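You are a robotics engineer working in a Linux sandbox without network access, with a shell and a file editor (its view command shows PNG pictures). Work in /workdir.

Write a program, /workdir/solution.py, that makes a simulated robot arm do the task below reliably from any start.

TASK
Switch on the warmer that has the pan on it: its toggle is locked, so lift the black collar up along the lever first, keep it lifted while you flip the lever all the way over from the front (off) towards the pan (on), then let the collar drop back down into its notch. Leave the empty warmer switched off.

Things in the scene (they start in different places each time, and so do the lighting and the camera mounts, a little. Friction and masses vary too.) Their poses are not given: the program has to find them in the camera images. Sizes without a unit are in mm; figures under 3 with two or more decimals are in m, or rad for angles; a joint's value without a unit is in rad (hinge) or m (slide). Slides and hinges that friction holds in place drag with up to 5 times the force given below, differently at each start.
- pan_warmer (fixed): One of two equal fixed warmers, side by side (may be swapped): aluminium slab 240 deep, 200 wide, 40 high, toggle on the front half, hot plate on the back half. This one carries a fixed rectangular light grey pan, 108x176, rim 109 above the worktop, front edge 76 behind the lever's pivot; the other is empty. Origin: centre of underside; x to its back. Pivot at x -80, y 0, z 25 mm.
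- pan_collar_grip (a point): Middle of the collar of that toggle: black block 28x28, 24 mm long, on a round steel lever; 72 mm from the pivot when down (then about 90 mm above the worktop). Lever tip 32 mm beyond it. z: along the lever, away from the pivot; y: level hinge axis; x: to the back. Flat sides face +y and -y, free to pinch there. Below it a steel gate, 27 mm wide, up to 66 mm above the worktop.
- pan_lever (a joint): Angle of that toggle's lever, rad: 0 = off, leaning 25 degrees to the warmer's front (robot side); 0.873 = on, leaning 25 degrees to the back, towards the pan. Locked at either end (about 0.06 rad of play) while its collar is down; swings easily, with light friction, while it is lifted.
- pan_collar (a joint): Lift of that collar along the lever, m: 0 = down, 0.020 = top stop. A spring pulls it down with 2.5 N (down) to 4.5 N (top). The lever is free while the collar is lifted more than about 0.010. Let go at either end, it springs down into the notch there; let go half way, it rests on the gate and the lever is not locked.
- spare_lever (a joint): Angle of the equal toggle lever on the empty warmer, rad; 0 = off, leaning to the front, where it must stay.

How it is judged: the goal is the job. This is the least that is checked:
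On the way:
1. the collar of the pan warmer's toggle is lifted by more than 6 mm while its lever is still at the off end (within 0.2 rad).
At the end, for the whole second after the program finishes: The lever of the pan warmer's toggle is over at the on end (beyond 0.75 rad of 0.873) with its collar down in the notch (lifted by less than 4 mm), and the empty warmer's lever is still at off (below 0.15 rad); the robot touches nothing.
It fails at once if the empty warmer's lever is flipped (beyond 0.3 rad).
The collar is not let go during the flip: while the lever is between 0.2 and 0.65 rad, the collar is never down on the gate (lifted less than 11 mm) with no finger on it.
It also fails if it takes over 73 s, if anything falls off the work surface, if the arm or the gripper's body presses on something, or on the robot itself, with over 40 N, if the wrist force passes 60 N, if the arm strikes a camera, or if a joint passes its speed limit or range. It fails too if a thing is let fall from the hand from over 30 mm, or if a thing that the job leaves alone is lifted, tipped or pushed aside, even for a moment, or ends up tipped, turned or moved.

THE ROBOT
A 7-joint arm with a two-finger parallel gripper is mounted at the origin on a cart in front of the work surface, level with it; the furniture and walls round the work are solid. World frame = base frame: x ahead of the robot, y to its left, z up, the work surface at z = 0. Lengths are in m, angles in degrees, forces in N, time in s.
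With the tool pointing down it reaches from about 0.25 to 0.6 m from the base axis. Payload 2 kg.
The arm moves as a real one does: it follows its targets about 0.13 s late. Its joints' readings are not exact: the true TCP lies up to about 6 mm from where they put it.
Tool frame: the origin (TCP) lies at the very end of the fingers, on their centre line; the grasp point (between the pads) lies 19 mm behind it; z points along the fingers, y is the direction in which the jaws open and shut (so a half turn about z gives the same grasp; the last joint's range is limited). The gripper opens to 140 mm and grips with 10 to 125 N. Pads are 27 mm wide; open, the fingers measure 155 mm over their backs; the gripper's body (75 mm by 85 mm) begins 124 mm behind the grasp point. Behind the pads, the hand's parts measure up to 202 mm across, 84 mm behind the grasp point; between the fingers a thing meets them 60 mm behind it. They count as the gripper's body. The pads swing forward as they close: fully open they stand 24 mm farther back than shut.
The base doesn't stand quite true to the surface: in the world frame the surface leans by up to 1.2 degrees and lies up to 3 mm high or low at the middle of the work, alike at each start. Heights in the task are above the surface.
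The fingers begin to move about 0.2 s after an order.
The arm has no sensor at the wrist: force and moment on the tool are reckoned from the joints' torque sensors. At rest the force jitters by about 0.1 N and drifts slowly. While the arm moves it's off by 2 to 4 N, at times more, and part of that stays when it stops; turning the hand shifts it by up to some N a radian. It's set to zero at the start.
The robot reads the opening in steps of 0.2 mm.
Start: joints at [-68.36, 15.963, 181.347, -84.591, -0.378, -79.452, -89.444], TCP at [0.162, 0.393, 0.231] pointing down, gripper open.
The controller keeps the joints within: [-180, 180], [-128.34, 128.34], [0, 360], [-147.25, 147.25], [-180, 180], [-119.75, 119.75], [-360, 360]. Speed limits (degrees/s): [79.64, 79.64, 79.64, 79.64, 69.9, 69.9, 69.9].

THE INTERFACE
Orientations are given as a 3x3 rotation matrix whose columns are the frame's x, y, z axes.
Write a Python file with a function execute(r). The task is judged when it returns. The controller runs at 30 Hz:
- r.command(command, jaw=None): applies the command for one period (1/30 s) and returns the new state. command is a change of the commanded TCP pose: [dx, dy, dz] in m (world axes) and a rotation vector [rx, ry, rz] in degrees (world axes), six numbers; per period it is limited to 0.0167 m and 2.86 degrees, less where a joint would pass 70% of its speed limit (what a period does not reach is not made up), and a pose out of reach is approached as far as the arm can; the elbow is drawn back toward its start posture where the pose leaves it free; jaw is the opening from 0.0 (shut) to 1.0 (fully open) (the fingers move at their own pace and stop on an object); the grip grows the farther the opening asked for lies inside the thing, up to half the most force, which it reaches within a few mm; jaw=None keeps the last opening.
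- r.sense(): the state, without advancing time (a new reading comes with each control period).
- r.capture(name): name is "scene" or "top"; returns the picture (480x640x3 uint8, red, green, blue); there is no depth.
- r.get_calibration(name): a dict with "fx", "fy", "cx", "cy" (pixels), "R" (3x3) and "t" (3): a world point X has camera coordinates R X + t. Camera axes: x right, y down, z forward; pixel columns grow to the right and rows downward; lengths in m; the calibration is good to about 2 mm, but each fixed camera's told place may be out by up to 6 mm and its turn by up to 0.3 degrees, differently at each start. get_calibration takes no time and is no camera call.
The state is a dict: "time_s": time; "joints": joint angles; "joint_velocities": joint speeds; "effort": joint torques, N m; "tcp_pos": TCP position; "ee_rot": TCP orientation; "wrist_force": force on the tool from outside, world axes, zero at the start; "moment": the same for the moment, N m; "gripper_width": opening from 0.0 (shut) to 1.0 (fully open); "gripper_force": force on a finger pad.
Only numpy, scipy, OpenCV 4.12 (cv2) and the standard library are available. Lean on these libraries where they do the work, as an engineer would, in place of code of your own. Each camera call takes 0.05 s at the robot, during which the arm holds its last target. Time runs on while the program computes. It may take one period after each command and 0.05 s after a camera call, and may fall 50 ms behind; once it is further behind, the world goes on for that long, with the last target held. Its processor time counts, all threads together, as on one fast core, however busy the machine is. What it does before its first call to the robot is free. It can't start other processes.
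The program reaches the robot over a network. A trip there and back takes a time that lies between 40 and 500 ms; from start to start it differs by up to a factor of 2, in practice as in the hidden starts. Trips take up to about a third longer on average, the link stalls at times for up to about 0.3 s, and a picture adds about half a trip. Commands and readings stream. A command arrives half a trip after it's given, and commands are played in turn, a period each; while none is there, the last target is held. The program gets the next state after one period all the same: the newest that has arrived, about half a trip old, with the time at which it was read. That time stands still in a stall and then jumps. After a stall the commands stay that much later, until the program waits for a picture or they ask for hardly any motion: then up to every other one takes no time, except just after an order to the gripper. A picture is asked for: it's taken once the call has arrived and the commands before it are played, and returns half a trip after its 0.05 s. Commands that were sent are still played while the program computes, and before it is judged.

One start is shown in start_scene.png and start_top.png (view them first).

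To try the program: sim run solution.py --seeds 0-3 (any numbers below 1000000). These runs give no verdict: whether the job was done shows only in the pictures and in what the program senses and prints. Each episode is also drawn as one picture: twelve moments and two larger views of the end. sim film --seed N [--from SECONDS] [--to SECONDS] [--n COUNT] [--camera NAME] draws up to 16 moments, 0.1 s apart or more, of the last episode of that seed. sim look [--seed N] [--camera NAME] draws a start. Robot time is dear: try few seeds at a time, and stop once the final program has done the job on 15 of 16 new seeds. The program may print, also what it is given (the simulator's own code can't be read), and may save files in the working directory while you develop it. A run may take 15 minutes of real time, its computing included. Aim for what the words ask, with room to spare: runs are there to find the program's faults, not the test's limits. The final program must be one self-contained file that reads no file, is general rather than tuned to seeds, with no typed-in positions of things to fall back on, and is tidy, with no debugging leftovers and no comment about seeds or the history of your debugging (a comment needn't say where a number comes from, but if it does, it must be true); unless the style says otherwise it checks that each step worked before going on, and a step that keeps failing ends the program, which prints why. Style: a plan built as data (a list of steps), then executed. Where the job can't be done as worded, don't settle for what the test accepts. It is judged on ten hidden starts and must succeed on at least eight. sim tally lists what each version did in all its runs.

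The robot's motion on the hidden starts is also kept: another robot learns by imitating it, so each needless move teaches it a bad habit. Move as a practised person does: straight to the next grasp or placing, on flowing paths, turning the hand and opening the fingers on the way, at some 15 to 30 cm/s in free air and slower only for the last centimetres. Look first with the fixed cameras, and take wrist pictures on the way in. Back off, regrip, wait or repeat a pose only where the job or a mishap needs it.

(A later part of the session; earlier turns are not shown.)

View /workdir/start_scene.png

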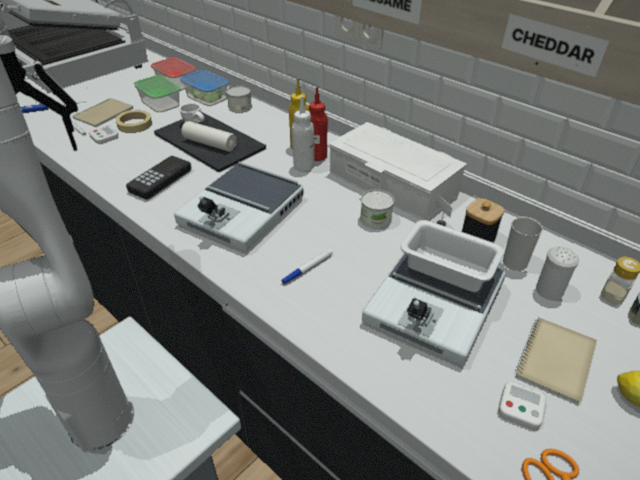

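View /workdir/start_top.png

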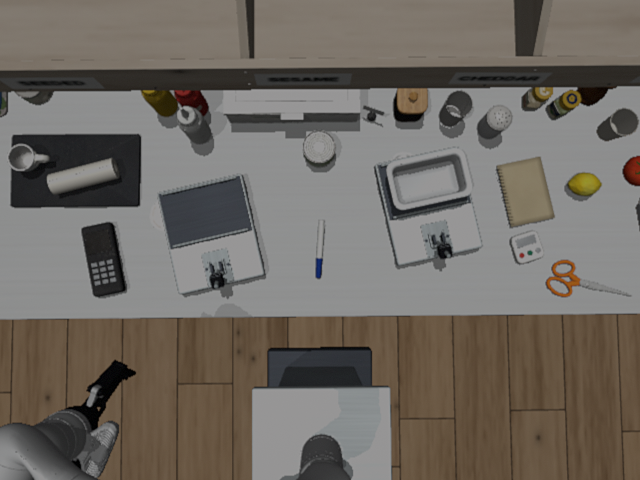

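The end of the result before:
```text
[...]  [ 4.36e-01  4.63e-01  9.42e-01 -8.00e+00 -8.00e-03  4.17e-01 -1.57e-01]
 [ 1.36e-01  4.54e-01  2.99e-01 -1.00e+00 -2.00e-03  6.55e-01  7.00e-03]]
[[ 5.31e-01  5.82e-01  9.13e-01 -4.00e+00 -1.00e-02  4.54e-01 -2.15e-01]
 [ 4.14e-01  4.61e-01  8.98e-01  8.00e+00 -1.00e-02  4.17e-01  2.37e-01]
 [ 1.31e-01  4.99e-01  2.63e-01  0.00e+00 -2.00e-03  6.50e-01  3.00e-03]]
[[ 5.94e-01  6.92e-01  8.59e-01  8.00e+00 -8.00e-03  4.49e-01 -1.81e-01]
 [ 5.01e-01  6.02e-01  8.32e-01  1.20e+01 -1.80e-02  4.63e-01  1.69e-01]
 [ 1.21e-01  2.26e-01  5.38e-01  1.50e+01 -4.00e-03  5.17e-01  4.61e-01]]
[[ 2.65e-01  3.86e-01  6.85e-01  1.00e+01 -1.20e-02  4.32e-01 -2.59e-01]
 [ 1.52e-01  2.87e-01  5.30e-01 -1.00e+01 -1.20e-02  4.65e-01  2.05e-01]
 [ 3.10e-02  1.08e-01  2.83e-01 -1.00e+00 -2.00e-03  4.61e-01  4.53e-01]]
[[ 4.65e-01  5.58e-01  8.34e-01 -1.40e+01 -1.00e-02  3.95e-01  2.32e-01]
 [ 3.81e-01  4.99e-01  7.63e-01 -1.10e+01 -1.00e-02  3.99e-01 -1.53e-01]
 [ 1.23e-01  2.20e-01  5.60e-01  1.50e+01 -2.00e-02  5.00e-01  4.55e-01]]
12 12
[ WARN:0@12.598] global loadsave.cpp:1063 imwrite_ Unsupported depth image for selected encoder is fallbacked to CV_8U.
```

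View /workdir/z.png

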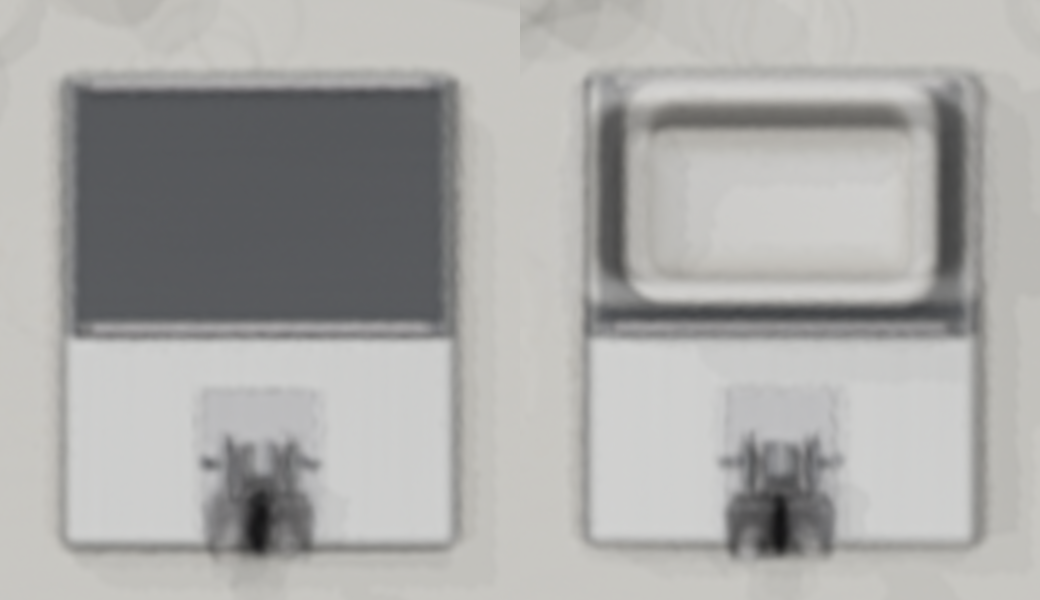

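```bash
cd /workdir; cat > vis.py <<'E'
import itertools
import cv2
import numpy as np
from scipy.ndimage import map_coordinates
from scipy.spatial.transform import Rotation

# Warmer frame: origin under the slab's centre, x to its back, z up. Metres, radians.
PIVOT = np.array([-0.080, 0.0, 0.025])
LEAN = np.radians(25.0)
COLLAR_RADIUS = 0.072
COLLAR_HALF = np.array([0.014, 0.014, 0.012])
SLAB_TOP = 0.040
PLATE_FRONT = -0.014


def rot_y(a):
    return Rotation.from_rotvec([0.0, a, 0.0]).as_matrix()


def rot_z(a):
    return Rotation.from_rotvec([0.0, 0.0, a]).as_matrix()


def grid(xs, ys, z):
    x, y = np.meshgrid(xs, ys, indexing="ij")
    return np.stack([x, y, np.full_like(x, z)], axis=-1)


COLLAR_OFF = PIVOT + rot_y(-LEAN)[:, 2] * COLLAR_RADIUS


class View:
    """One picture, as log brightness, with its calibration."""

    def __init__(self, image, cal):
        self.log = np.log(cv2.cvtColor(image, cv2.COLOR_RGB2GRAY).astype(np.float32) + 10.0)
        self.R, self.t = np.asarray(cal["R"]), np.asarray(cal["t"])
        self.f = np.array([cal["fx"], cal["fy"]])
        self.c = np.array([cal["cx"], cal["cy"]])
        self.eye = -self.R.T @ self.t

    def project(self, points):
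        p = points @ self.R.T + self.t
        return p[..., :2] / p[..., 2:] * self.f + self.c

    def ray(self, pixel):
        d = self.R.T @ np.append((pixel - self.c) / self.f, 1.0)
        return d / np.linalg.norm(d)

    def at_height(self, pixel, z):
        d = self.ray(pixel)
        return self.eye + d * (z - self.eye[2]) / d[2]

    def read(self, pixels):
        return map_coordinates(self.log, [pixels[..., 1], pixels[..., 0]], order=1, mode="nearest")

    def look(self, points, collar, yaw):
        """Log brightness at warmer-frame points, for a warmer whose collar is at `collar`."""
        return self.read(self.project(collar + (points - COLLAR_OFF) @ rot_z(yaw).T))


def collar_candidates(top):
    """Places within reach where the top picture shows a dark spot of a collar's size."""
    spot = cv2.GaussianBlur(top.log, (0, 0), 12) - cv2.GaussianBlur(top.log, (0, 0), 4)
    peaks = (spot == cv2.dilate(spot, np.ones((21, 21), np.uint8))) & (spot > 0.2)
    for v, u in np.argwhere(peaks):
        p = top.at_height(np.array([u, v], float), COLLAR_OFF[2])
        if p[0] > 0.25 and np.hypot(p[0], p[1]) < 0.7:
            yield p


def rough_yaw(top, collar):
    """Score and heading of the best match of a light front half with a dark plate behind it."""
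    ys = np.linspace(-0.08, 0.08, 17)
    front = grid(np.linspace(-0.11, -0.025, 8), ys[abs(ys) > 0.045], SLAB_TOP)
    band = grid(PLATE_FRONT + np.arange(-0.014, 0.024, 0.002), ys, SLAB_TOP)
    black = np.percentile(top.look(grid([-0.01, 0, 0.01], [-0.01, 0, 0.01], 0.0) + COLLAR_OFF, collar, 0.0), 30)
    best = (0.0, 0.0)
    for yaw in np.radians(np.arange(-46, 47, 2)):
        b = top.look(band, collar, yaw)
        step = np.percentile(b[0] - b[1:], 20, axis=1).max()
        light = np.percentile(top.look(front, collar, yaw), 20) - black
        best = max(best, (max(step, 0.0) * max(light, 0.0), yaw))
    return best


def fine_yaw(view, collar, yaw):
    """The heading along which the plate's front edge and rail are sharpest."""
    band = grid(PLATE_FRONT + np.arange(-0.015, 0.013, 0.001), np.linspace(-0.08, 0.08, 65), SLAB_TOP)
    yaws = yaw + np.radians(np.arange(-6, 6.1, 0.25))
    sharp = [np.sum(np.diff(view.look(band, collar, a).mean(axis=1)) ** 2) for a in yaws]
    return yaws[np.argmax(sharp)]


def fit_outline(view, centre, turn, reach):
    """Slide the collar's outline over the picture: its centre pixel and edge contrast."""
    corners = np.array(list(itertools.product((-1, 1), repeat=3))) * COLLAR_HALF
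    hull = cv2.convexHull(view.project(centre + corners @ turn.T).astype(np.float32))[:, 0]
    side = np.roll(hull, -1, axis=0) - hull
    length = np.linalg.norm(side, axis=1)
    along = np.linspace(0.15, 0.85, 5)[:, None, None]
    edge = hull + along * side
    out = np.stack([side[:, 1], -side[:, 0]], axis=1) / length[:, None]
    shift = np.zeros(2)
    for span, step in ((reach, 1.0), (1.0, 0.2)):
        s = np.arange(-span, span + step / 2, step)
        shifts = shift + grid(s, s, 0.0).reshape(-1, 3)[:, :2]
        at = edge + shifts[:, None, None]
        rise = np.clip(view.read(at + out) - view.read(at - 1.5 * out), -0.3, 1.2)
        score = rise.mean(axis=1) @ length / length.sum()
        shift = shifts[np.argmax(score)]
    return view.project(centre) + shift, score.max()
E
cat > p1.py <<'E'
from vis import *
import pickle,time,glob
rows=[];T=[]
for i in range(12):
    d=pickle.load(open('data/s%d.pkl'%i,'rb'));t0=time.process_time()
    top,sc=View(*d['top']),View(*d['scene'])
    C=sorted([(*rough_yaw(top,p),p) for p in collar_candidates(top)],key=lambda c:-c[0])
    print(i,np.round([c[0] for c in C[:4]],2))
    for s,y,p in C[:2]:
        y1=fine_yaw(top,p,y);turn=rot_z(y1)@rot_y(-LEAN)
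        u1,q1=fit_outline(top,p,turn,5);p=top.at_height(u1,.09025)
        u2,q2=fit_outline(sc,p,turn,12);p2=sc.at_height(u2,.09025)
        y2=fine_yaw(sc,p2,y1)
        A=[np.eye(3)-np.outer(v.ray(u),v.ray(u)) for v,u in((top,u1),(sc,u2))]
        X=np.linalg.solve(A[0]+A[1],A[0]@top.eye+A[1]@sc.eye)
        pan=np.median(top.look(grid(np.linspace(.03,.08,5),np.linspace(-.04,.04,5),.045),p,y1))-np.median(top.look(grid([-.06,-.04],[-.07,-.05,.05,.07],.04),p,y1))
        print('   yaw',np.degrees([y,y1,y2]).round(2),'q %.2f %.2f'%(q1,q2),(p*1e3).round(1),((p2-p)*1e3).round(1),(X*1e3).round(1),'gap %.1f pan %.2f'%(2e3*np.linalg.norm(A[0]@(X-top.eye)),pan))
        rows.append(X)
        for v,u,n in((top,u1,'top'),(sc,u2,'scene')):
            k=5;M=np.array([[k,0,80-k*u[0]],[0,k,80-k*u[1]]])
            w=cv2.warpAffine(d[n][0],M,(160,160),flags=cv2.INTER_CUBIC)
            cs=np.array(list(itertools.product((-1,1),repeat=3)))*COLLAR_HALF
            h=cv2.convexHull(((v.project(p+cs@turn.T)-v.project(p))*k+80).astype('i4'));cv2.polylines(w,[h],True,(255,0,0));T.append(w)
    print('   cpu',time.process_time()-t0)
cv2.imwrite('z.png',np.vstack([np.hstack(T[i:i+8]) for i in range(0,48,8)])[...,::-1])
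X=np.array(rows);A=np.c_[np.ones(24),X[:,1]];c=np.linalg.lstsq(A,X[:,2],rcond=None)[0];print(c,np.std(X[:,2]-A@c))
E
python3 p1.py
```

View /workdir/z.png

```text
0 [1.44 1.36 0.42 0.32]
   yaw [6.   6.5  6.75] q 0.98 0.54 [ 451.3 -185.6   90.2] [-0.1  1.7  0. ] [ 450.8 -184.9   91.3] gap 1.3 pan -0.84
   yaw [-14.   -13.75 -13.75] q 0.88 0.62 [444.5 217.9  90.2] [-3.6  1.8  0. ] [442.9 219.2  89.5] gap 4.0 pan -0.11
   cpu 0.26852445299999994
1 [1.83 1.12 0.31 0.02]
   yaw [12.   12.75 13.25] q 0.84 0.80 [ 409.8 -235.9   90.2] [ 7.1 -7.5  0. ] [ 413.1 -239.9   90.2] gap 10.2 pan 0.03
   yaw [ 4.   -2.   -2.25] q 0.84 0.88 [422.  267.2  90.2] [ 5.2 -8.8  0. ] [425.7 264.8  87.8] gap 9.4 pan -0.69
   cpu 0.14114127199999993
2 [1.38 1.36 0.41 0.12]
   yaw [-12.   -11.75 -11.25] q 0.84 0.88 [417.1 217.9  90.2] [-9.8  2.8  0. ] [413.3 221.4  86.9] gap 9.5 pan -0.02
   yaw [-12.   -12.75 -12.25] q 0.87 0.75 [ 441.  -164.5   90.2] [-8.2  2.6  0. ] [ 438.5 -162.2   86.7] gap 7.5 pan -0.80
   cpu 0.1547408400000001
3 [1.4  1.38 0.29 0.09]
   yaw [2.   2.5  3.25] q 0.85 0.74 [ 397.6 -228.2   90.2] [-1.2  7.8  0. ] [ 395.4 -224.9   94.9] gap 6.6 pan -0.06
   yaw [-10.    -9.75  -9.  ] q 0.83 0.88 [398.6 201.6  90.2] [-4.6  2.3  0. ] [396.6 203.3  89.2] gap 5.0 pan -0.82
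   cpu 0.14945526200000003
4 [1.89 1.18 0.48 0.1 ]
   yaw [-12.   -12.25 -11.25] q 0.81 0.64 [455.6 237.7  90.2] [-4.4 -4.   0. ] [455.3 238.9  85.4] gap 1.0 pan -0.00
   yaw [-8.  -9.5 -8.5] q 0.88 0.62 [ 430.1 -202.7   90.2] [ 3.3 -1.4  0. ] [ 431.2 -203.7   91.6] gap 3.2 pan -0.71
   cpu 0.15510994999999994
5 [1.36 1.3  0.59 0.07]
   yaw [-6.   -6.25 -5.25] q 0.88 0.81 [ 395.7 -209.9   90.2] [3.5 1.4 0. ] [ 396.1 -209.8   93.7] gap 1.3 pan -0.00
   yaw [-14.   -13.25 -12.25] q 0.92 0.88 [451.4 265.8  90.2] [-4.7 -1.6  0. ] [450.5 267.3  86.9] gap 2.8 pan -0.79
   cpu 0.1496560039999999
6 [0.89 0.6  0.25 0.06]
   yaw [-2.  -3.5 -3. ] q 0.63 0.77 [428.4 202.7  90.2] [0.4 3.8 0. ] [427.6 202.9  92.9] gap 2.0 pan -0.00
   yaw [-2.   -4.5  -4.25] q 0.61 0.58 [ 460.4 -192.3   90.2] [4.3 7.7 0. ] [ 459.  -190.    98.7] gap 3.0 pan -0.62
   cpu 0.13668697900000004
7 [1.83 1.37 0.54 0.25]
   yaw [-8.   -7.75 -7.5 ] q 0.92 0.65 [ 415.9 -160.8   90.2] [-6.7 -2.2  0. ] [ 414.9 -160.5   84.5] gap 3.0 pan -0.00
   yaw [16.  10.   9.5] q 0.95 0.62 [437.4 232.6  90.2] [-7.3 -6.7  0. ] [436.9 234.3  82.8] gap 1.6 pan -0.83
   cpu 0.17902161800000016
8 [1.74 1.37 0.57 0.22]
   yaw [8.   8.25 9.  ] q 0.87 0.61 [415.7 241.6  90.2] [ 1.3 -4.6  0. ] [417.3 240.7  88.2] gap 3.8 pan -0.01
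   yaw [-2.   -3.75 -2.75] q 0.92 0.52 [ 450.8 -217.    90.2] [7.2 3.1 0. ] [ 451.2 -216.6   97.3] gap 2.3 pan -0.76
   cpu 0.1368076760000001
9 [2.25 1.37 0.36 0.14]
   yaw [8.  8.  8.5] q 0.85 0.83 [ 447.8 -184.9   90.2] [-5.6  3.3  0. ] [ 445.8 -182.8   88.6] gap 6.1 pan -0.00
   yaw [12.   12.   12.25] q 0.88 0.87 [461.7 172.   90.2] [-9.5  2.1  0. ] [458.6 175.2  86.4] gap 8.7 pan -0.78
   cpu 0.15141675700000023
10 [0.98 0.69 0.07 0.02]
   yaw [ 6.    9.75 10.  ] q 0.71 0.56 [ 429.8 -261.7   90.2] [5.4 2.2 0. ] [ 430.2 -261.3   95.6] gap 1.6 pan -0.77
   yaw [-10.   -10.    -9.75] q 0.65 0.52 [462.1 206.5  90.2] [2.2 3.2 0. ] [461.9 206.2  93.2] gap 0.4 pan -0.04
   cpu 0.12405304100000025
11 [1.47 1.07 0.31 0.11]
   yaw [-10.   -10.5   -9.75] q 0.85 0.90 [ 395.1 -151.6   90.2] [ 1.4 -2.1  0. ] [ 395.9 -152.5   89.8] gap 2.5 pan -0.77
   yaw [-14.   -13.25 -13.  ] q 0.84 0.87 [395.  237.2  90.2] [-1.6 -3.5  0. ] [395.3 237.5  87.2] gap 0.9 pan -0.32
   cpu 0.15422592700000015
[ 0.09010282 -0.0100314 ] 0.003371033555752292
```

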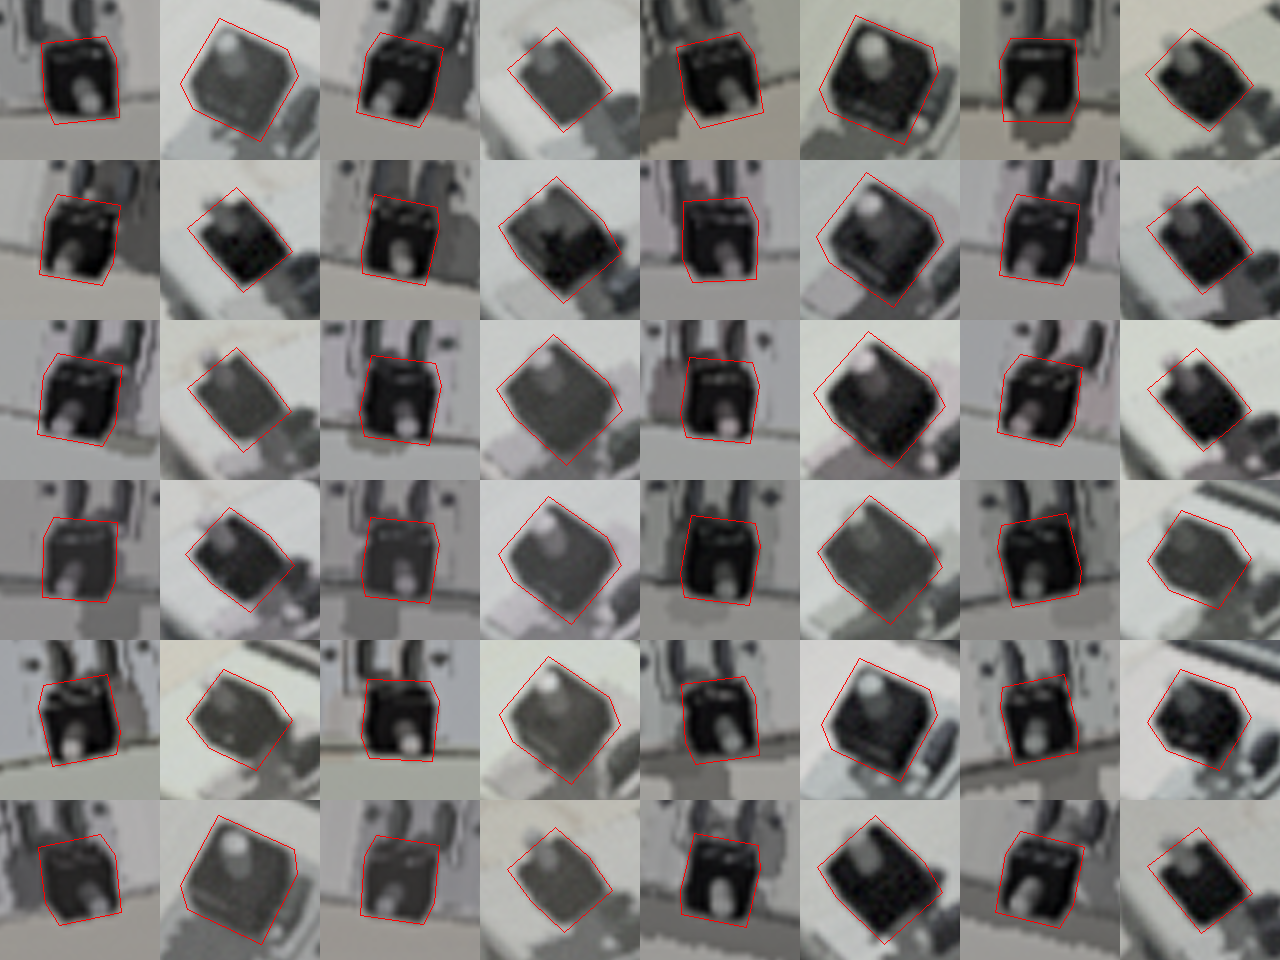

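```bash
cd /workdir; cat > kin.py <<'E'
import numpy as np
from scipy.spatial.transform import Rotation as Ro
from vis import *
O=[(0,0,.15643),(0,.005375,-.12838),(0,-.21038,-.006375),(0,.006375,-.21038),(0,-.20843,-.006375),(0,.000175,-.10593),(0,-.10593,-.000175)]
RX=[np.pi,np.pi/2,-np.pi/2,np.pi/2,-np.pi/2,np.pi/2,-np.pi/2]
rx=lambda a:Ro.from_rotvec([a,0,0]).as_matrix()
def fk(q,L=0.0,Rt=np.eye(3)):
    p=np.zeros(3);R=np.eye(3);ax=[]
    for o,a,t in zip(O,RX,q):
        p=p+R@o;R=R@rx(a)@rot_z(t);ax.append((p,R[:,2]))
    p=p+R@[0,0,-.0615-L];R=R@rx(np.pi)@Rt
    return p,R,np.array([np.r_[np.cross(z,p-o),z] for o,z in ax]).T
q0=np.radians([-68.36, 15.963, 181.347, -84.591, -0.378, -79.452, -89.444])
p,R,_=fk(q0);L=p[2]-.231
R0=np.array([[.38186,.92422,0],[.92422,-.38186,0],[0,0,-1]]);Rt=R.T@R0
def ik(q,p,R):
    for _ in range(30):
        a,B,J=fk(q,L,Rt);e=np.r_[p-a,Ro.from_matrix(R@B.T).as_rotvec()]
        Ji=J.T@np.linalg.inv(J@J.T+1e-4*np.eye(6))
        n=np.zeros(7);n[2]=(q0-q)[2]*.1
        q=q+np.clip(Ji@e+(np.eye(7)-Ji@J)@n,-.2,.2)
    return q,np.linalg.norm(e)
if __name__=='__main__':
  print(p,L,Rt.round(2))
  for t0,t1 in((-25,25),(-35,15),(-40,10),(-15,-15)):
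    print(t0,t1)
    for x,y,yaw in((.39,.15,15),(.39,-.15,15),(.39,.27,-15),(.47,.27,15),(.47,-.27,15),(.47,-.27,-15)):
        W=rot_z(np.radians(yaw));piv=np.array([x,y,.09])-W@(COLLAR_OFF-PIVOT);q=q0.copy();Q=[];E=0
        for s in np.linspace(0,1,6):
            R=W@rot_y(np.radians(t0+(t1-t0)*s))@np.diag([1,-1,-1])
            q,e=ik(q,piv+W@rot_y(-LEAN+2*LEAN*s)[:,2]*.092+R[:,2]*.017,R);Q.append(np.degrees(q));E=max(E,e)
        Q=np.array(Q);print('  ',x,y,yaw,Q[0].round(),Q[-1].round(),'maxrate',(abs(np.diff(Q,axis=0)).max()*5).round(),round(E,3))
E
python3 kin.py
```

```text
[0.1623     0.39279948 0.46427779] 0.23327779491274567 [[ 0.  1.  0.]
 [-1.  0. -0.]
 [-0. -0.  1.]]
-25 25
   0.39 0.15 15 [ -32.    7.  188. -134.   12.  -14. -111.] [ -19.   55.  181.  -49.   -3. -102.  -93.] maxrate 106.0 0.0
   0.39 -0.15 15 [  25.   13.  199. -127.  -47.  -36.    6.] [  8.  50. 182. -59.   9. -94. -67.] maxrate 175.0 0.0
   0.39 0.27 -15 [ -67.   23.  197. -112.   27.  -39. -177.] [ -19.   55.  181.  -49.  -14.  -98. -123.] maxrate 103.0 0.0
   0.47 0.27 15 [ -43.   22.  188. -113.   14.  -23. -123.] [ -29.   76.  195.   -1.   -7. -130.  -93.] maxrate 166.0 0.285
   0.47 -0.27 15 [  33.   28.  198. -102.  -44.  -48.    3.] [  17.   82.  181.    5.   15. -131.  -50.] maxrate 229.0 0.081
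   0.47 -0.27 -15 [  28.   22.  192. -113.  -33.  -26.  -40.] [  28.   80.  162.   -1.   13. -130.  -85.] maxrate 166.0 0.399
-35 15
   0.39 0.15 15 [ -32.    7.  184. -146.  137.  -10. -238.] [ -20.   44.  181.  -67.  178.   85. -273.] maxrate 226.0 0.0
   0.39 -0.15 15 [ -70.  -40.  278. -136.   42.  -17.  -74.] [-159. -100.  200.  -73.  143. -162.  -90.] maxrate 285.0 0.0
   0.39 0.27 -15 [ -83.   26.  207. -118.   40.  -36. -197.] [ -23.   45.  181.  -63.  -10.  -83. -125.] maxrate 133.0 0.0
   0.47 0.27 15 [ -61.   21.  206. -125.   53.   -5. -165.] [ -26.   70.  181.  -10.   -4. -114. -102.] maxrate 212.0 0.0
   0.47 -0.27 15 [  39.   29.  200. -110.  -63.  -49.   26.] [ 19.  58. 182. -36.   7. -98. -54.] maxrate 154.0 0.0
   0.47 -0.27 -15 [  64.   24.  149. -124.  -29.   -3.  -38.] [  26.   70.  182.  -10.    2. -114.  -77.] maxrate 212.0 0.0
-40 10
   0.39 0.15 15 [ -22.   10.  170. -152.  150.  -23. -253.] [ -20.   39.  181.  -75.  178.   76. -274.] maxrate 241.0 0.0
   0.39 -0.15 15 [ -67.  -43.  280. -139.   47.  -12.  -74.] [-157. -101.  198.  -80.  137. -162.  -95.] maxrate 283.0 0.001
   0.39 0.27 -15 [ -83.   27.  202. -120.   52.  -39. -212.] [ -24.   41.  181.  -70.   -7.  -77. -127.] maxrate 122.0 0.0
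   0.47 0.27 15 [ -81.   27.  231. -131.   36.    9. -152.] [ -27.   59.  181.  -34.   -3.  -97. -101.] maxrate 224.0 0.0
   0.47 -0.27 15 [ -77.  -56.  284. -114.   42.  -29.  -61.] [-155.  -92.  191.  -47.  173. -142.  -55.] maxrate 336.0 0.001
   0.47 -0.27 -15 [  50.   22.  170. -130.   62.   15. -128.] [ 27.  59. 182. -34.   1. -97. -77.] maxrate 177.0 0.0
-15 -15
   0.39 0.15 15 [ -28.   11.  187. -123.    1.  -31.  -98.] [ -22.   20.  181. -109.    2.  -35.  -98.] maxrate 20.0 0.0
   0.39 -0.15 15 [  21.   15.  194. -119.  -23.  -40.  -24.] [  23.   21.  181. -108.  -15.  -40.  -40.] maxrate 49.0 0.0
   0.39 0.27 -15 [ -54.   23.  191. -105.   12.  -45. -157.] [ -38.   28.  181.  -97.   15.  -47. -152.] maxrate 35.0 0.0
   0.47 0.27 15 [ -38.   26.  187. -100.    2.  -40. -109.] [ -31.   34.  181.  -85.    4.  -47. -108.] maxrate 20.0 0.0
   0.47 -0.27 15 [ 28.  30. 196. -94. -27. -52. -17.] [ 32.  35. 181. -83. -15. -52. -34.] maxrate 57.0 0.0
   0.47 -0.27 -15 [  23.   26.  196. -100.  -18.  -42.  -57.] [ 30.  34. 181. -85.  -7. -47. -70.] maxrate 52.0 0.0
```

```bash
cd /workdir; cp vis.py exp.py; cat >> exp.py <<'E'

import pickle
def locate(r):
    top,sc=[View(r.capture(n),r.get_calibration(n)) for n in('top','scene')]
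    C=sorted([(*rough_yaw(top,p),p) for p in collar_candidates(top)],key=lambda c:-c[0])[:2]
    s,y,p=max(C,key=lambda c:np.median(top.look(grid(np.linspace(.03,.08,5),np.linspace(-.04,.04,5),.045),c[2],c[1])))
    y=fine_yaw(top,p,fine_yaw(top,p,y));turn=rot_z(y)@rot_y(-LEAN)
    u1,q1=fit_outline(top,p,turn,5);p=top.at_height(u1,.09025)
    u2,q2=fit_outline(sc,p,turn,12)
    A=[np.eye(3)-np.outer(v.ray(u),v.ray(u)) for v,u in((top,u1),(sc,u2))]
    Z=np.diag([0,0,1.])
    return np.linalg.solve(A[0]+A[1]+Z,A[0]@top.eye+A[1]@sc.eye+Z@p),y
def execute(r):
    c,yaw=locate(r);W=rot_z(yaw);s=r.sense()
    P=s['tcp_pos'].copy();R=s['ee_rot'].copy();log=[];Rg=W@np.diag([1,-1,-1.])
    def go(tag,p,Rn,w):
        nonlocal P,R
        s=r.command(np.r_[p-P,np.degrees(Rotation.from_matrix(Rn@R.T).as_rotvec())],w/.14);P=p.copy();R=Rn
        log.append((tag,s['time_s'],W.T@(P-g),W.T@(s['tcp_pos']-g),W.T@s['wrist_force'],w,s['gripper_width']*.14,s['gripper_force'],W.T@s['moment']))
    g=c-[0,0,.017];p0=P.copy();rv=Rotation.from_matrix(Rg@R.T).as_rotvec();R0=R
    b1=(p0+g)/2;b1[2]=.23;b1[0]=.36;b2=g+[0,0,.16]
    sm=lambda n:(1-np.cos(np.pi*np.arange(1,n+1)/n))/2
    for u in sm(150):
        k=min(1,u/.8);k=k*k*(3-2*k)
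        go('app',(1-u)**3*p0+3*u*(1-u)**2*b1+3*u*u*(1-u)*b2+u**3*g,Rotation.from_rotvec(rv*k).as_matrix()@R0,.14-.085*k)
    for i in range(20):go('w',g,Rg,.055)
    for w in np.linspace(.055,.026,75):go('close',g,Rg,w)
    for i in range(25):go('w',g,Rg,.026)
    f=log[-1][4][1]
    for i in range(45):
        go('centre',P+W[:,1]*np.clip(log[-1][4][1]*1e-5,-2e-4,2e-4),Rg,.026)
    g1=P.copy()
    arc=lambda a,l:g1+W@(rot_y(a)[:,2]*(.072+l)-rot_y(-LEAN)[:,2]*.072)
    for l in np.linspace(0,.022,60):go('lift',arc(-LEAN,l),Rg,.026)
    for i in range(20):go('w',P,Rg,.026)
    for u in sm(75):go('flip',arc(-LEAN+2*LEAN*u,.022),Rg,.026)
    for i in range(20):go('w',P,Rg,.026)
    for u in sm(30):go('low',arc(LEAN,.022-.018*u),Rg,.026)
    for i in range(25):go('open',P,Rg,.055)
    p1=P.copy()
    for u in sm(30):go('up',p1+[0,0,.09*u],Rg,.055)
    print(c,np.degrees(yaw))
    pickle.dump(log,open('/workdir/data/log_%d.pkl'%(c[1]>0),'wb'))
E
cat > show.py <<'E'
import pickle,sys,numpy as np
np.set_printoptions(suppress=True,precision=1,linewidth=200,floatmode='fixed')
L=pickle.load(open(sys.argv[1],'rb'))
for l in L[int(sys.argv[2])::int(sys.argv[3])]:
    print('%-6s %.2f'%l[:2],l[2]*1e3,l[3]*1e3,'F',l[4],'w %.1f %.1f g %.1f'%(l[5]*1e3,l[6]*1e3,l[7]),'M %.2f'%l[8][1])
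E
sim run exp.py --seeds 0 --film; python3 show.py data/log_1.pkl 130 4
```

```text
seed 0: ran (21.72 s, 0.16 s of it while the program computed)
  peaks (forces smoothed over 0.04 s; joint_speed as a share of its limit): {'wrist_N': 10.66, 'joint_speed': 0.43}
  printed:
    [0.44280959 0.2190475  0.09003664] -13.75
seed 0 drawn, picture: /workdir/pics/film_13_0.png
1 run
app    5.33 [-0.5  0.3 18.0] [-3.6  2.1 46.4] F [ 5.8 -4.5 -2.4] w 55.0 55.0 g 0.0 M -0.91
app    5.47 [-0.2  0.1 11.5] [-2.1  1.3 36.8] F [ 6.2 -5.5 -0.1] w 55.0 55.0 g 0.0 M -1.01
app    5.57 [-0.1  0.0  6.3] [-1.4  0.8 30.1] F [ 6.7 -5.9 -1.0] w 55.0 55.0 g 0.0 M -1.10
app    5.72 [-0.0  0.0  2.6] [-0.6  0.3 20.4] F [ 8.7 -6.2 -0.3] w 55.0 55.0 g 0.0 M -1.44
app    5.86 [-0.0  0.0  0.5] [-0.3  0.1 13.4] F [ 7.3 -4.2 -0.9] w 55.0 55.0 g 0.0 M -1.19
w      6.00 [0.0 0.0 0.0] [-0.1 -0.0  7.5] F [ 7.1 -4.7 -1.0] w 55.0 55.0 g 0.0 M -1.16
w      6.13 [0.0 0.0 0.0] [-0.1 -0.1  3.4] F [ 6.3 -5.0 -2.4] w 55.0 55.0 g 0.0 M -1.01
w      6.26 [0.0 0.0 0.0] [-0.0 -0.0  1.1] F [ 7.5 -5.3 -2.2] w 55.0 55.0 g 0.0 M -1.21
w      6.40 [0.0 0.0 0.0] [-0.1 -0.1  0.0] F [ 7.6 -4.7 -1.3] w 55.0 55.0 g 0.0 M -1.25
w      6.53 [0.0 0.0 0.0] [-0.0 -0.0 -0.0] F [ 7.5 -4.7 -1.1] w 55.0 55.0 g 0.0 M -1.21
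close  6.66 [0.0 0.0 0.0] [-0.0 -0.0 -0.0] F [ 7.3 -4.5 -1.0] w 55.0 55.0 g 0.0 M -1.20
close  6.80 [0.0 0.0 0.0] [-0.0 -0.0 -0.0] F [ 7.2 -4.5 -1.1] w 53.4 55.0 g 0.0 M -1.18
close  6.93 [0.0 0.0 0.0] [-0.0 -0.0 -0.0] F [ 7.2 -4.4 -1.1] w 51.9 55.0 g 0.0 M -1.18
close  7.05 [0.0 0.0 0.0] [-0.0 -0.0 -0.0] F [ 7.2 -4.5 -1.1] w 50.3 55.0 g 0.0 M -1.18
close  7.20 [0.0 0.0 0.0] [-0.0  0.0  0.0] F [ 7.2 -4.4 -1.2] w 48.7 54.6 g 0.0 M -1.17
close  7.33 [0.0 0.0 0.0] [-0.0 -0.0  0.0] F [ 7.2 -4.4 -1.2] w 47.2 53.1 g 0.0 M -1.18
close  7.46 [0.0 0.0 0.0] [-0.0 -0.0 -0.0] F [ 7.2 -4.5 -1.2] w 45.6 51.7 g 0.0 M -1.19
close  7.60 [0.0 0.0 0.0] [-0.0  0.0 -0.0] F [ 7.4 -4.4 -1.2] w 44.0 50.1 g 0.0 M -1.20
close  7.73 [0.0 0.0 0.0] [-0.0 -0.0  0.0] F [ 7.4 -4.3 -1.2] w 42.5 48.4 g 0.0 M -1.22
close  7.83 [0.0 0.0 0.0] [0.0 0.0 0.0] F [ 7.4 -4.4 -1.2] w 40.9 47.3 g 0.0 M -1.23
close  8.00 [0.0 0.0 0.0] [-0.0 -0.0 -0.0] F [ 7.4 -4.3 -1.2] w 39.3 45.3 g 0.0 M -1.22
close  8.12 [0.0 0.0 0.0] [ 0.0 -0.0 -0.0] F [ 7.4 -4.3 -1.2] w 37.8 43.7 g 0.0 M -1.23
close  8.24 [0.0 0.0 0.0] [-0.0 -0.0  0.0] F [ 7.4 -4.4 -1.1] w 36.2 42.6 g 0.0 M -1.22
close  8.38 [0.0 0.0 0.0] [0.0 0.0 0.0] F [ 7.4 -4.3 -1.2] w 34.6 40.8 g 0.0 M -1.22
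close  8.53 [0.0 0.0 0.0] [-0.0 -0.0 -0.0] F [ 7.4 -4.3 -1.1] w 33.1 38.9 g 0.0 M -1.22
close  8.64 [0.0 0.0 0.0] [-0.0 -0.0 -0.0] F [ 7.4 -4.4 -1.1] w 31.5 37.9 g 0.0 M -1.22
close  8.78 [0.0 0.0 0.0] [ 0.0 -0.0 -0.0] F [ 7.4 -4.3 -1.2] w 29.9 36.0 g 0.0 M -1.23
close  8.93 [0.0 0.0 0.0] [-0.0  0.0  0.0] F [ 7.3 -4.4 -1.2] w 28.4 34.2 g 0.0 M -1.21
close  9.06 [0.0 0.0 0.0] [ 0.0 -0.0 -0.0] F [ 7.3 -4.4 -1.1] w 26.8 32.8 g 0.0 M -1.21
w      9.20 [0.0 0.0 0.0] [-0.0  0.0  0.0] F [ 7.4 -4.5 -1.1] w 26.0 31.1 g 0.0 M -1.20
w      9.32 [0.0 0.0 0.0] [ 0.0 -0.0  0.0] F [ 7.3 -4.4 -1.1] w 26.0 29.8 g 0.0 M -1.21
w      9.45 [0.0 0.0 0.0] [ 0.0 -0.4  0.0] F [ 6.2 -6.1 -0.2] w 26.0 28.2 g 0.7 M -0.99
w      9.57 [0.0 0.0 0.0] [ 0.0 -0.6  0.1] F [ 6.6 -6.0 -0.5] w 26.0 27.5 g 16.7 M -1.03
w      9.73 [0.0 0.0 0.0] [ 0.0 -0.6  0.2] F [ 6.5 -6.4 -0.3] w 26.0 27.1 g 27.6 M -1.03
w      9.87 [0.0 0.0 0.0] [ 0.0 -0.6  0.2] F [ 6.5 -6.4 -0.3] w 26.0 27.1 g 27.6 M -1.03
centre 10.00 [-0.0 -0.1  0.0] [ 0.0 -0.6  0.2] F [ 6.6 -6.5 -0.2] w 26.0 27.1 g 27.6 M -1.03
centre 10.13 [-0.0 -0.3  0.0] [ 0.0 -0.6  0.2] F [ 6.6 -6.5 -0.1] w 26.0 27.1 g 27.6 M -1.01
centre 10.27 [-0.0 -0.6  0.0] [ 0.0 -0.6  0.2] F [ 6.5 -6.4 -0.2] w 26.0 27.1 g 27.6 M -1.03
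centre 10.39 [-0.0 -0.8  0.0] [ 0.0 -0.6  0.2] F [ 6.5 -6.3 -0.3] w 26.0 27.1 g 27.6 M -1.02
centre 10.53 [-0.0 -1.1  0.0] [ 0.0 -0.6  0.2] F [ 6.5 -5.9 -0.5] w 26.0 27.1 g 27.5 M -1.02
centre 10.67 [-0.0 -1.3  0.0] [ 0.0 -0.7  0.2] F [ 6.9 -5.6 -0.4] w 26.0 27.1 g 27.5 M -1.11
centre 10.78 [-0.0 -1.5  0.0] [ 0.0 -0.7  0.2] F [ 6.7 -5.3 -0.4] w 26.0 27.1 g 27.5 M -1.08
centre 10.93 [-0.0 -1.7  0.0] [ 0.0 -0.7  0.2] F [ 6.8 -4.8 -0.7] w 26.0 27.1 g 27.5 M -1.09
centre 11.07 [-0.0 -1.9  0.0] [ 0.0 -0.8  0.2] F [ 6.9 -4.5 -1.0] w 26.0 27.1 g 27.5 M -1.12
centre 11.20 [-0.0 -2.1  0.0] [ 0.0 -0.8  0.2] F [ 6.8 -4.3 -1.4] w 26.0 26.9 g 27.5 M -1.10
centre 11.32 [-0.0 -2.3  0.0] [ 0.0 -0.8  0.2] F [ 6.7 -4.3 -1.7] w 26.0 26.9 g 27.4 M -1.09
centre 11.47 [-0.0 -2.4  0.0] [-0.0 -0.9  0.2] F [ 6.6 -4.0 -1.9] w 26.0 26.9 g 27.4 M -1.08
lift   11.60 [-0.5 -2.4  1.0] [-0.0 -0.9  0.2] F [ 6.7 -3.6 -1.9] w 26.0 26.9 g 27.4 M -1.11
lift   11.73 [-1.1 -2.4  2.4] [ 0.0 -0.9  0.2] F [ 7.0 -3.4 -2.1] w 26.0 26.9 g 27.4 M -1.15
lift   11.87 [-1.7 -2.4  3.7] [ 0.0 -0.9  0.2] F [ 7.0 -3.2 -2.4] w 26.0 26.9 g 27.4 M -1.16
lift   12.00 [-2.4 -2.4  5.1] [-0.2 -1.0  0.5] F [ 8.3 -2.9 -4.6] w 26.0 26.9 g 27.4 M -1.44
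lift   12.13 [-3.0 -2.4  6.4] [-0.7 -0.9  1.6] F [ 8.3 -2.7 -4.4] w 26.0 26.9 g 27.4 M -1.45
lift   12.24 [-3.6 -2.4  7.8] [-1.2 -0.9  2.7] F [ 8.0 -2.3 -4.3] w 26.0 26.9 g 27.4 M -1.42
lift   12.40 [-4.3 -2.4  9.1] [-1.9 -0.9  4.3] F [ 6.7 -2.2 -4.0] w 26.0 26.9 g 27.4 M -1.21
lift   12.53 [-4.9 -2.4 10.5] [-2.4 -0.9  5.5] F [ 8.4 -1.8 -4.3] w 26.0 26.9 g 27.4 M -1.51
lift   12.66 [-5.5 -2.4 11.8] [-3.0 -0.9  6.9] F [ 8.9 -1.5 -4.4] w 26.0 26.9 g 27.4 M -1.58
lift   12.79 [-6.1 -2.4 13.2] [-3.6 -0.9  8.2] F [ 9.3 -0.5 -4.7] w 26.0 26.9 g 27.4 M -1.68
lift   12.94 [-6.8 -2.4 14.5] [-4.3 -0.9  9.7] F [ 9.5 -2.2 -4.2] w 26.0 26.9 g 27.4 M -1.74
lift   13.07 [-7.4 -2.4 15.9] [-4.8 -0.8 11.0] F [10.4 -1.9 -3.8] w 26.0 26.9 g 27.4 M -1.89
lift   13.17 [-8.0 -2.4 17.2] [-5.3 -0.8 11.9] F [ 9.3 -1.9 -4.0] w 26.0 26.9 g 27.4 M -1.72
lift   13.33 [-8.7 -2.4 18.6] [-6.0 -0.8 13.6] F [ 8.0 -3.5 -4.5] w 26.0 26.9 g 27.3 M -1.52
lift   13.47 [-9.3 -2.4 19.9] [-6.6 -0.8 14.9] F [ 6.9 -2.7 -4.7] w 26.0 26.9 g 27.3 M -1.31
w      13.60 [-9.3 -2.4 19.9] [-7.2 -0.8 16.3] F [ 8.0 -2.5 -4.5] w 26.0 26.9 g 27.3 M -1.55
w      13.72 [-9.3 -2.4 19.9] [-7.8 -0.8 17.5] F [ 9.1 -2.6 -5.7] w 26.0 26.9 g 27.3 M -1.73
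w      13.86 [-9.3 -2.4 19.9] [-8.3 -0.8 18.8] F [10.6 -1.6 -9.4] w 26.0 26.9 g 27.1 M -2.14
w      14.00 [-9.3 -2.4 19.9] [-8.3 -0.8 18.7] F [10.0 -1.1 -8.1] w 26.0 26.9 g 27.3 M -2.02
w      14.13 [-9.3 -2.4 19.9] [-8.3 -0.8 18.7] F [ 9.9 -1.2 -7.9] w 26.0 26.9 g 27.3 M -2.01
flip   14.27 [-8.8 -2.4 20.2] [-8.3 -0.8 18.7] F [ 9.7 -1.3 -7.8] w 26.0 26.9 g 27.3 M -1.99
flip   14.41 [-7.2 -2.4 20.9] [-8.3 -0.8 18.7] F [ 9.8 -1.3 -7.7] w 26.0 26.9 g 27.3 M -2.00
flip   14.53 [-4.6 -2.4 22.0] [-8.3 -0.8 18.7] F [ 9.8 -1.3 -7.8] w 26.0 26.9 g 27.3 M -1.98
flip   14.67 [-1.1 -2.4 23.3] [-8.2 -0.8 18.8] F [ 9.1 -1.1 -8.8] w 26.0 26.9 g 27.2 M -1.79
flip   14.80 [ 3.4 -2.4 24.8] [-7.8 -0.8 19.0] F [ 7.8 -1.2 -9.8] w 26.0 26.9 g 27.1 M -1.37
flip   14.93 [ 8.7 -2.4 26.2] [-7.1 -0.8 19.3] F [  6.4  -1.4 -10.7] w 26.0 26.9 g 27.1 M -0.75
flip   15.07 [14.6 -2.4 27.4] [-5.9 -0.8 19.8] F [ 2.8 -2.2 -9.9] w 26.0 26.9 g 27.2 M 0.35
flip   15.18 [21.1 -2.4 28.3] [-3.4 -0.9 20.7] F [ 1.6 -2.8 -7.9] w 26.0 26.9 g 27.3 M 0.54
flip   15.33 [27.9 -2.4 28.7] [ 2.0 -0.9 22.5] F [ 1.9 -2.8 -7.0] w 26.0 26.9 g 27.3 M 0.56
flip   15.46 [34.7 -2.4 28.6] [ 7.5 -1.0 23.7] F [ 0.8 -3.1 -7.5] w 26.0 26.9 g 27.3 M 0.74
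flip   15.57 [41.4 -2.4 28.1] [12.8 -1.0 24.6] F [ 2.5 -4.4 -7.1] w 26.0 26.9 g 27.2 M 0.49
flip   15.72 [47.8 -2.4 27.1] [20.1 -1.0 25.3] F [ 3.4 -1.2 -6.3] w 26.0 26.9 g 27.2 M 0.36
flip   15.86 [53.6 -2.4 25.8] [26.8 -1.1 25.3] F [-0.9 -3.0 -5.6] w 26.0 26.9 g 27.1 M 1.13
flip   16.00 [58.7 -2.4 24.4] [33.9 -1.1 24.9] F [-0.2 -2.4 -5.0] w 26.0 26.9 g 27.1 M 1.04
flip   16.11 [62.9 -2.4 22.9] [39.1 -1.1 24.2] F [-0.3 -3.1 -4.7] w 26.0 26.9 g 27.1 M 1.06
flip   16.27 [66.2 -2.4 21.7] [46.1 -1.2 22.9] F [-0.1 -3.7 -3.0] w 26.0 26.9 g 27.1 M 1.03
flip   16.40 [68.6 -2.4 20.7] [51.3 -1.2 21.5] F [-1.2 -4.8 -4.2] w 26.0 26.9 g 27.1 M 1.24
flip   16.53 [69.9 -2.4 20.1] [55.6 -1.2 20.2] F [ 1.2 -3.7 -4.4] w 26.0 26.9 g 27.0 M 0.83
w      16.67 [70.2 -2.4 19.9] [59.0 -1.2 19.0] F [-0.3 -3.0 -4.4] w 26.0 26.9 g 27.1 M 1.12
w      16.78 [70.2 -2.4 19.9] [61.1 -1.2 18.2] F [-0.2 -3.7 -5.2] w 26.0 26.9 g 27.1 M 1.11
w      16.93 [70.2 -2.4 19.9] [63.1 -1.2 17.4] F [ 1.1 -4.8 -4.1] w 26.0 26.9 g 27.1 M 0.87
w      17.07 [70.2 -2.4 19.9] [63.8 -1.3 17.1] F [ 0.9 -4.7 -3.2] w 26.0 26.9 g 27.1 M 0.90
w      17.21 [70.2 -2.4 19.9] [63.8 -1.2 17.1] F [ 0.7 -4.7 -3.1] w 26.0 26.9 g 27.1 M 0.92
low    17.31 [70.1 -2.4 19.9] [63.8 -1.3 17.1] F [ 0.7 -4.8 -3.1] w 26.0 26.9 g 27.1 M 0.94
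low    17.45 [69.6 -2.4 18.8] [63.8 -1.2 17.1] F [ 0.8 -5.1 -3.1] w 26.0 26.9 g 27.1 M 0.90
low    17.59 [68.6 -2.4 16.6] [63.8 -1.3 17.1] F [ 0.8 -5.1 -3.3] w 26.0 26.9 g 27.1 M 0.92
low    17.73 [67.1 -2.4 13.5] [63.8 -1.2 17.0] F [ 0.6 -4.8 -3.3] w 26.0 26.9 g 27.1 M 0.95
low    17.86 [65.6 -2.4 10.1] [63.5 -1.2 16.2] F [ 0.2 -4.0 -3.3] w 26.0 26.9 g 27.1 M 1.01
low    18.00 [64.1 -2.4  7.0] [62.7 -1.2 14.2] F [ 1.6 -4.1 -1.7] w 26.0 26.9 g 27.2 M 0.75
low    18.12 [63.1 -2.4  4.7] [61.7 -1.2 11.5] F [ 2.7 -3.2 -2.0] w 26.0 26.9 g 27.2 M 0.52
low    18.27 [62.6 -2.4  3.7] [61.3 -1.2  8.9] F [ 2.8 -5.4  1.5] w 26.0 26.9 g 27.6 M 0.38
open   18.38 [62.5 -2.4  3.6] [62.0 -1.2  7.8] F [ 5.0 -6.3  2.9] w 55.0 26.9 g 27.7 M -0.18
open   18.53 [62.5 -2.4  3.6] [62.0 -1.3  5.4] F [ 6.8 -4.6  0.4] w 55.0 26.9 g 27.2 M -0.60
open   18.67 [62.5 -2.4  3.6] [61.0 -1.3  3.2] F [ 5.5 -3.4 -3.0] w 55.0 26.9 g 27.1 M -0.52
open   18.77 [62.5 -2.4  3.6] [60.7 -1.3  2.7] F [ 5.1 -3.5 -3.3] w 55.0 26.9 g 27.1 M -0.53
open   18.93 [62.5 -2.4  3.6] [62.0 -2.2  3.2] F [ 8.5 -6.6 -0.7] w 55.0 53.0 g 0.0 M -1.40
open   19.06 [62.5 -2.4  3.6] [62.5 -2.4  3.5] F [ 8.5 -6.9 -1.2] w 55.0 55.0 g 0.0 M -1.42
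up     19.20 [62.5 -2.4  4.6] [62.5 -2.5  3.6] F [ 8.3 -6.5 -1.2] w 55.0 55.0 g 0.0 M -1.36
up     19.32 [62.5 -2.4 12.2] [62.5 -2.5  3.6] F [ 8.3 -6.5 -1.3] w 55.0 55.0 g 0.0 M -1.36
up     19.47 [62.5 -2.4 26.1] [62.5 -2.5  3.6] F [ 8.2 -6.5 -1.3] w 55.0 55.0 g 0.0 M -1.37
up     19.58 [62.5 -2.4 43.9] [62.4 -2.5  4.4] F [ 8.9 -5.1 -1.4] w 55.0 55.0 g 0.0 M -1.48
up     19.71 [62.5 -2.4 62.5] [62.2 -2.7  9.5] F [ 7.3 -5.7 -0.6] w 55.0 55.0 g 0.0 M -1.21
up     19.85 [62.5 -2.4 78.7] [62.2 -2.7 22.3] F [ 6.2 -5.9 -1.8] w 55.0 55.0 g 0.0 M -1.01
up     19.98 [62.5 -2.4 89.7] [62.4 -2.5 39.2] F [ 7.2 -5.6  0.3] w 55.0 55.0 g 0.0 M -1.21
up     20.13 [62.5 -2.4 93.6] [62.6 -2.4 60.0] F [ 6.1 -4.8 -0.6] w 55.0 55.0 g 0.0 M -1.00
```

View /workdir/pics/film_13_0.png

```bash
cd /workdir; sim film --seed 0 --from 10 --to 19 --n 6 --camera closeup;  sim film --seed 0 --from 10 --to 19 --n 6 --camera scene
```

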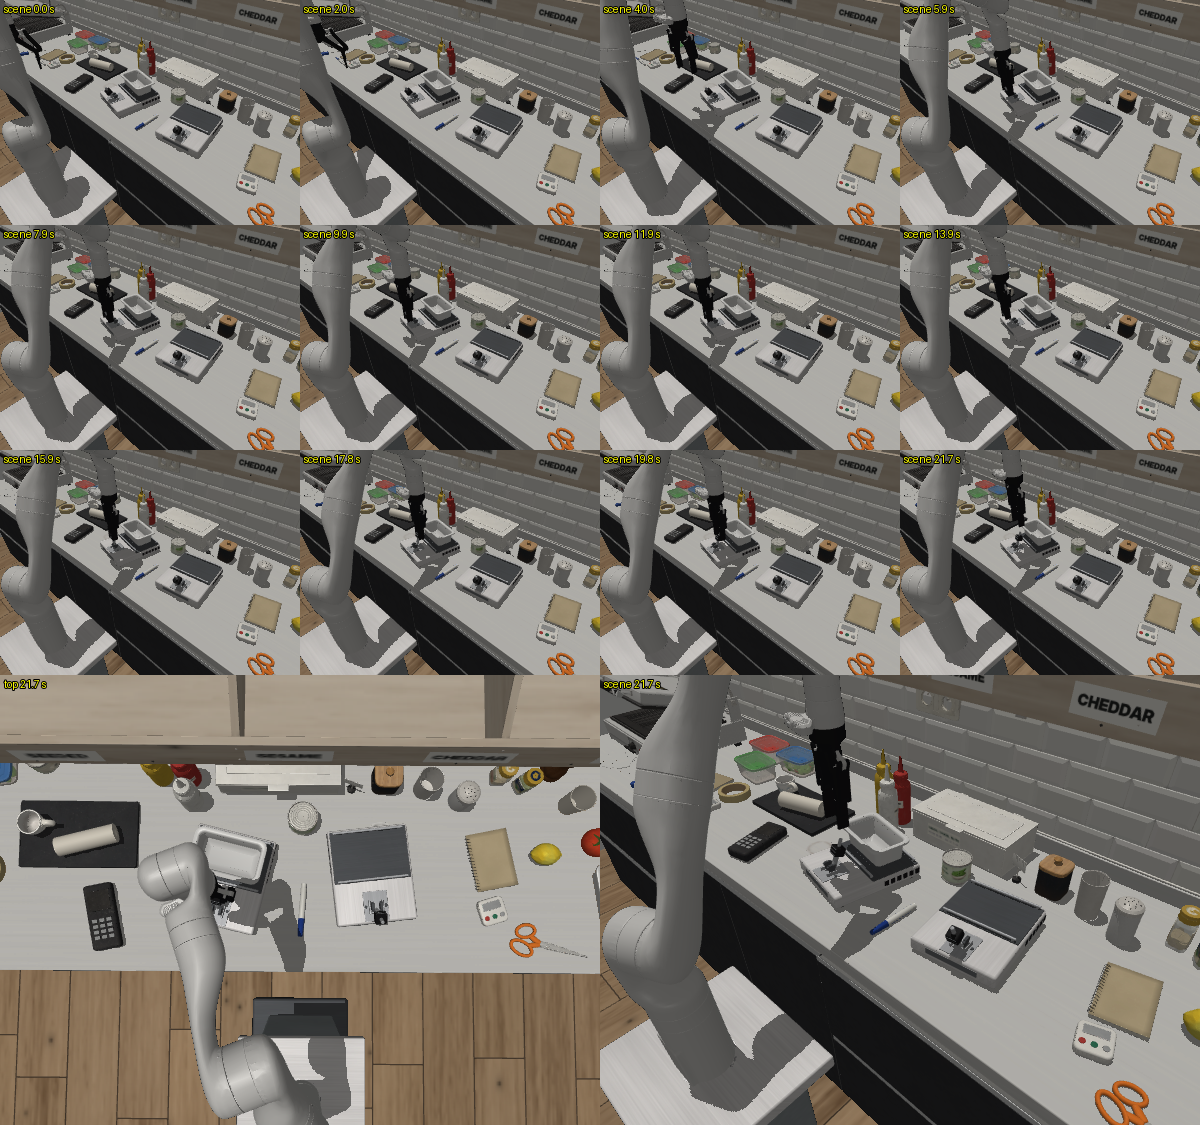

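```text
picture: /workdir/pics/part_0_0.png
refused: cameras: scene, top
```

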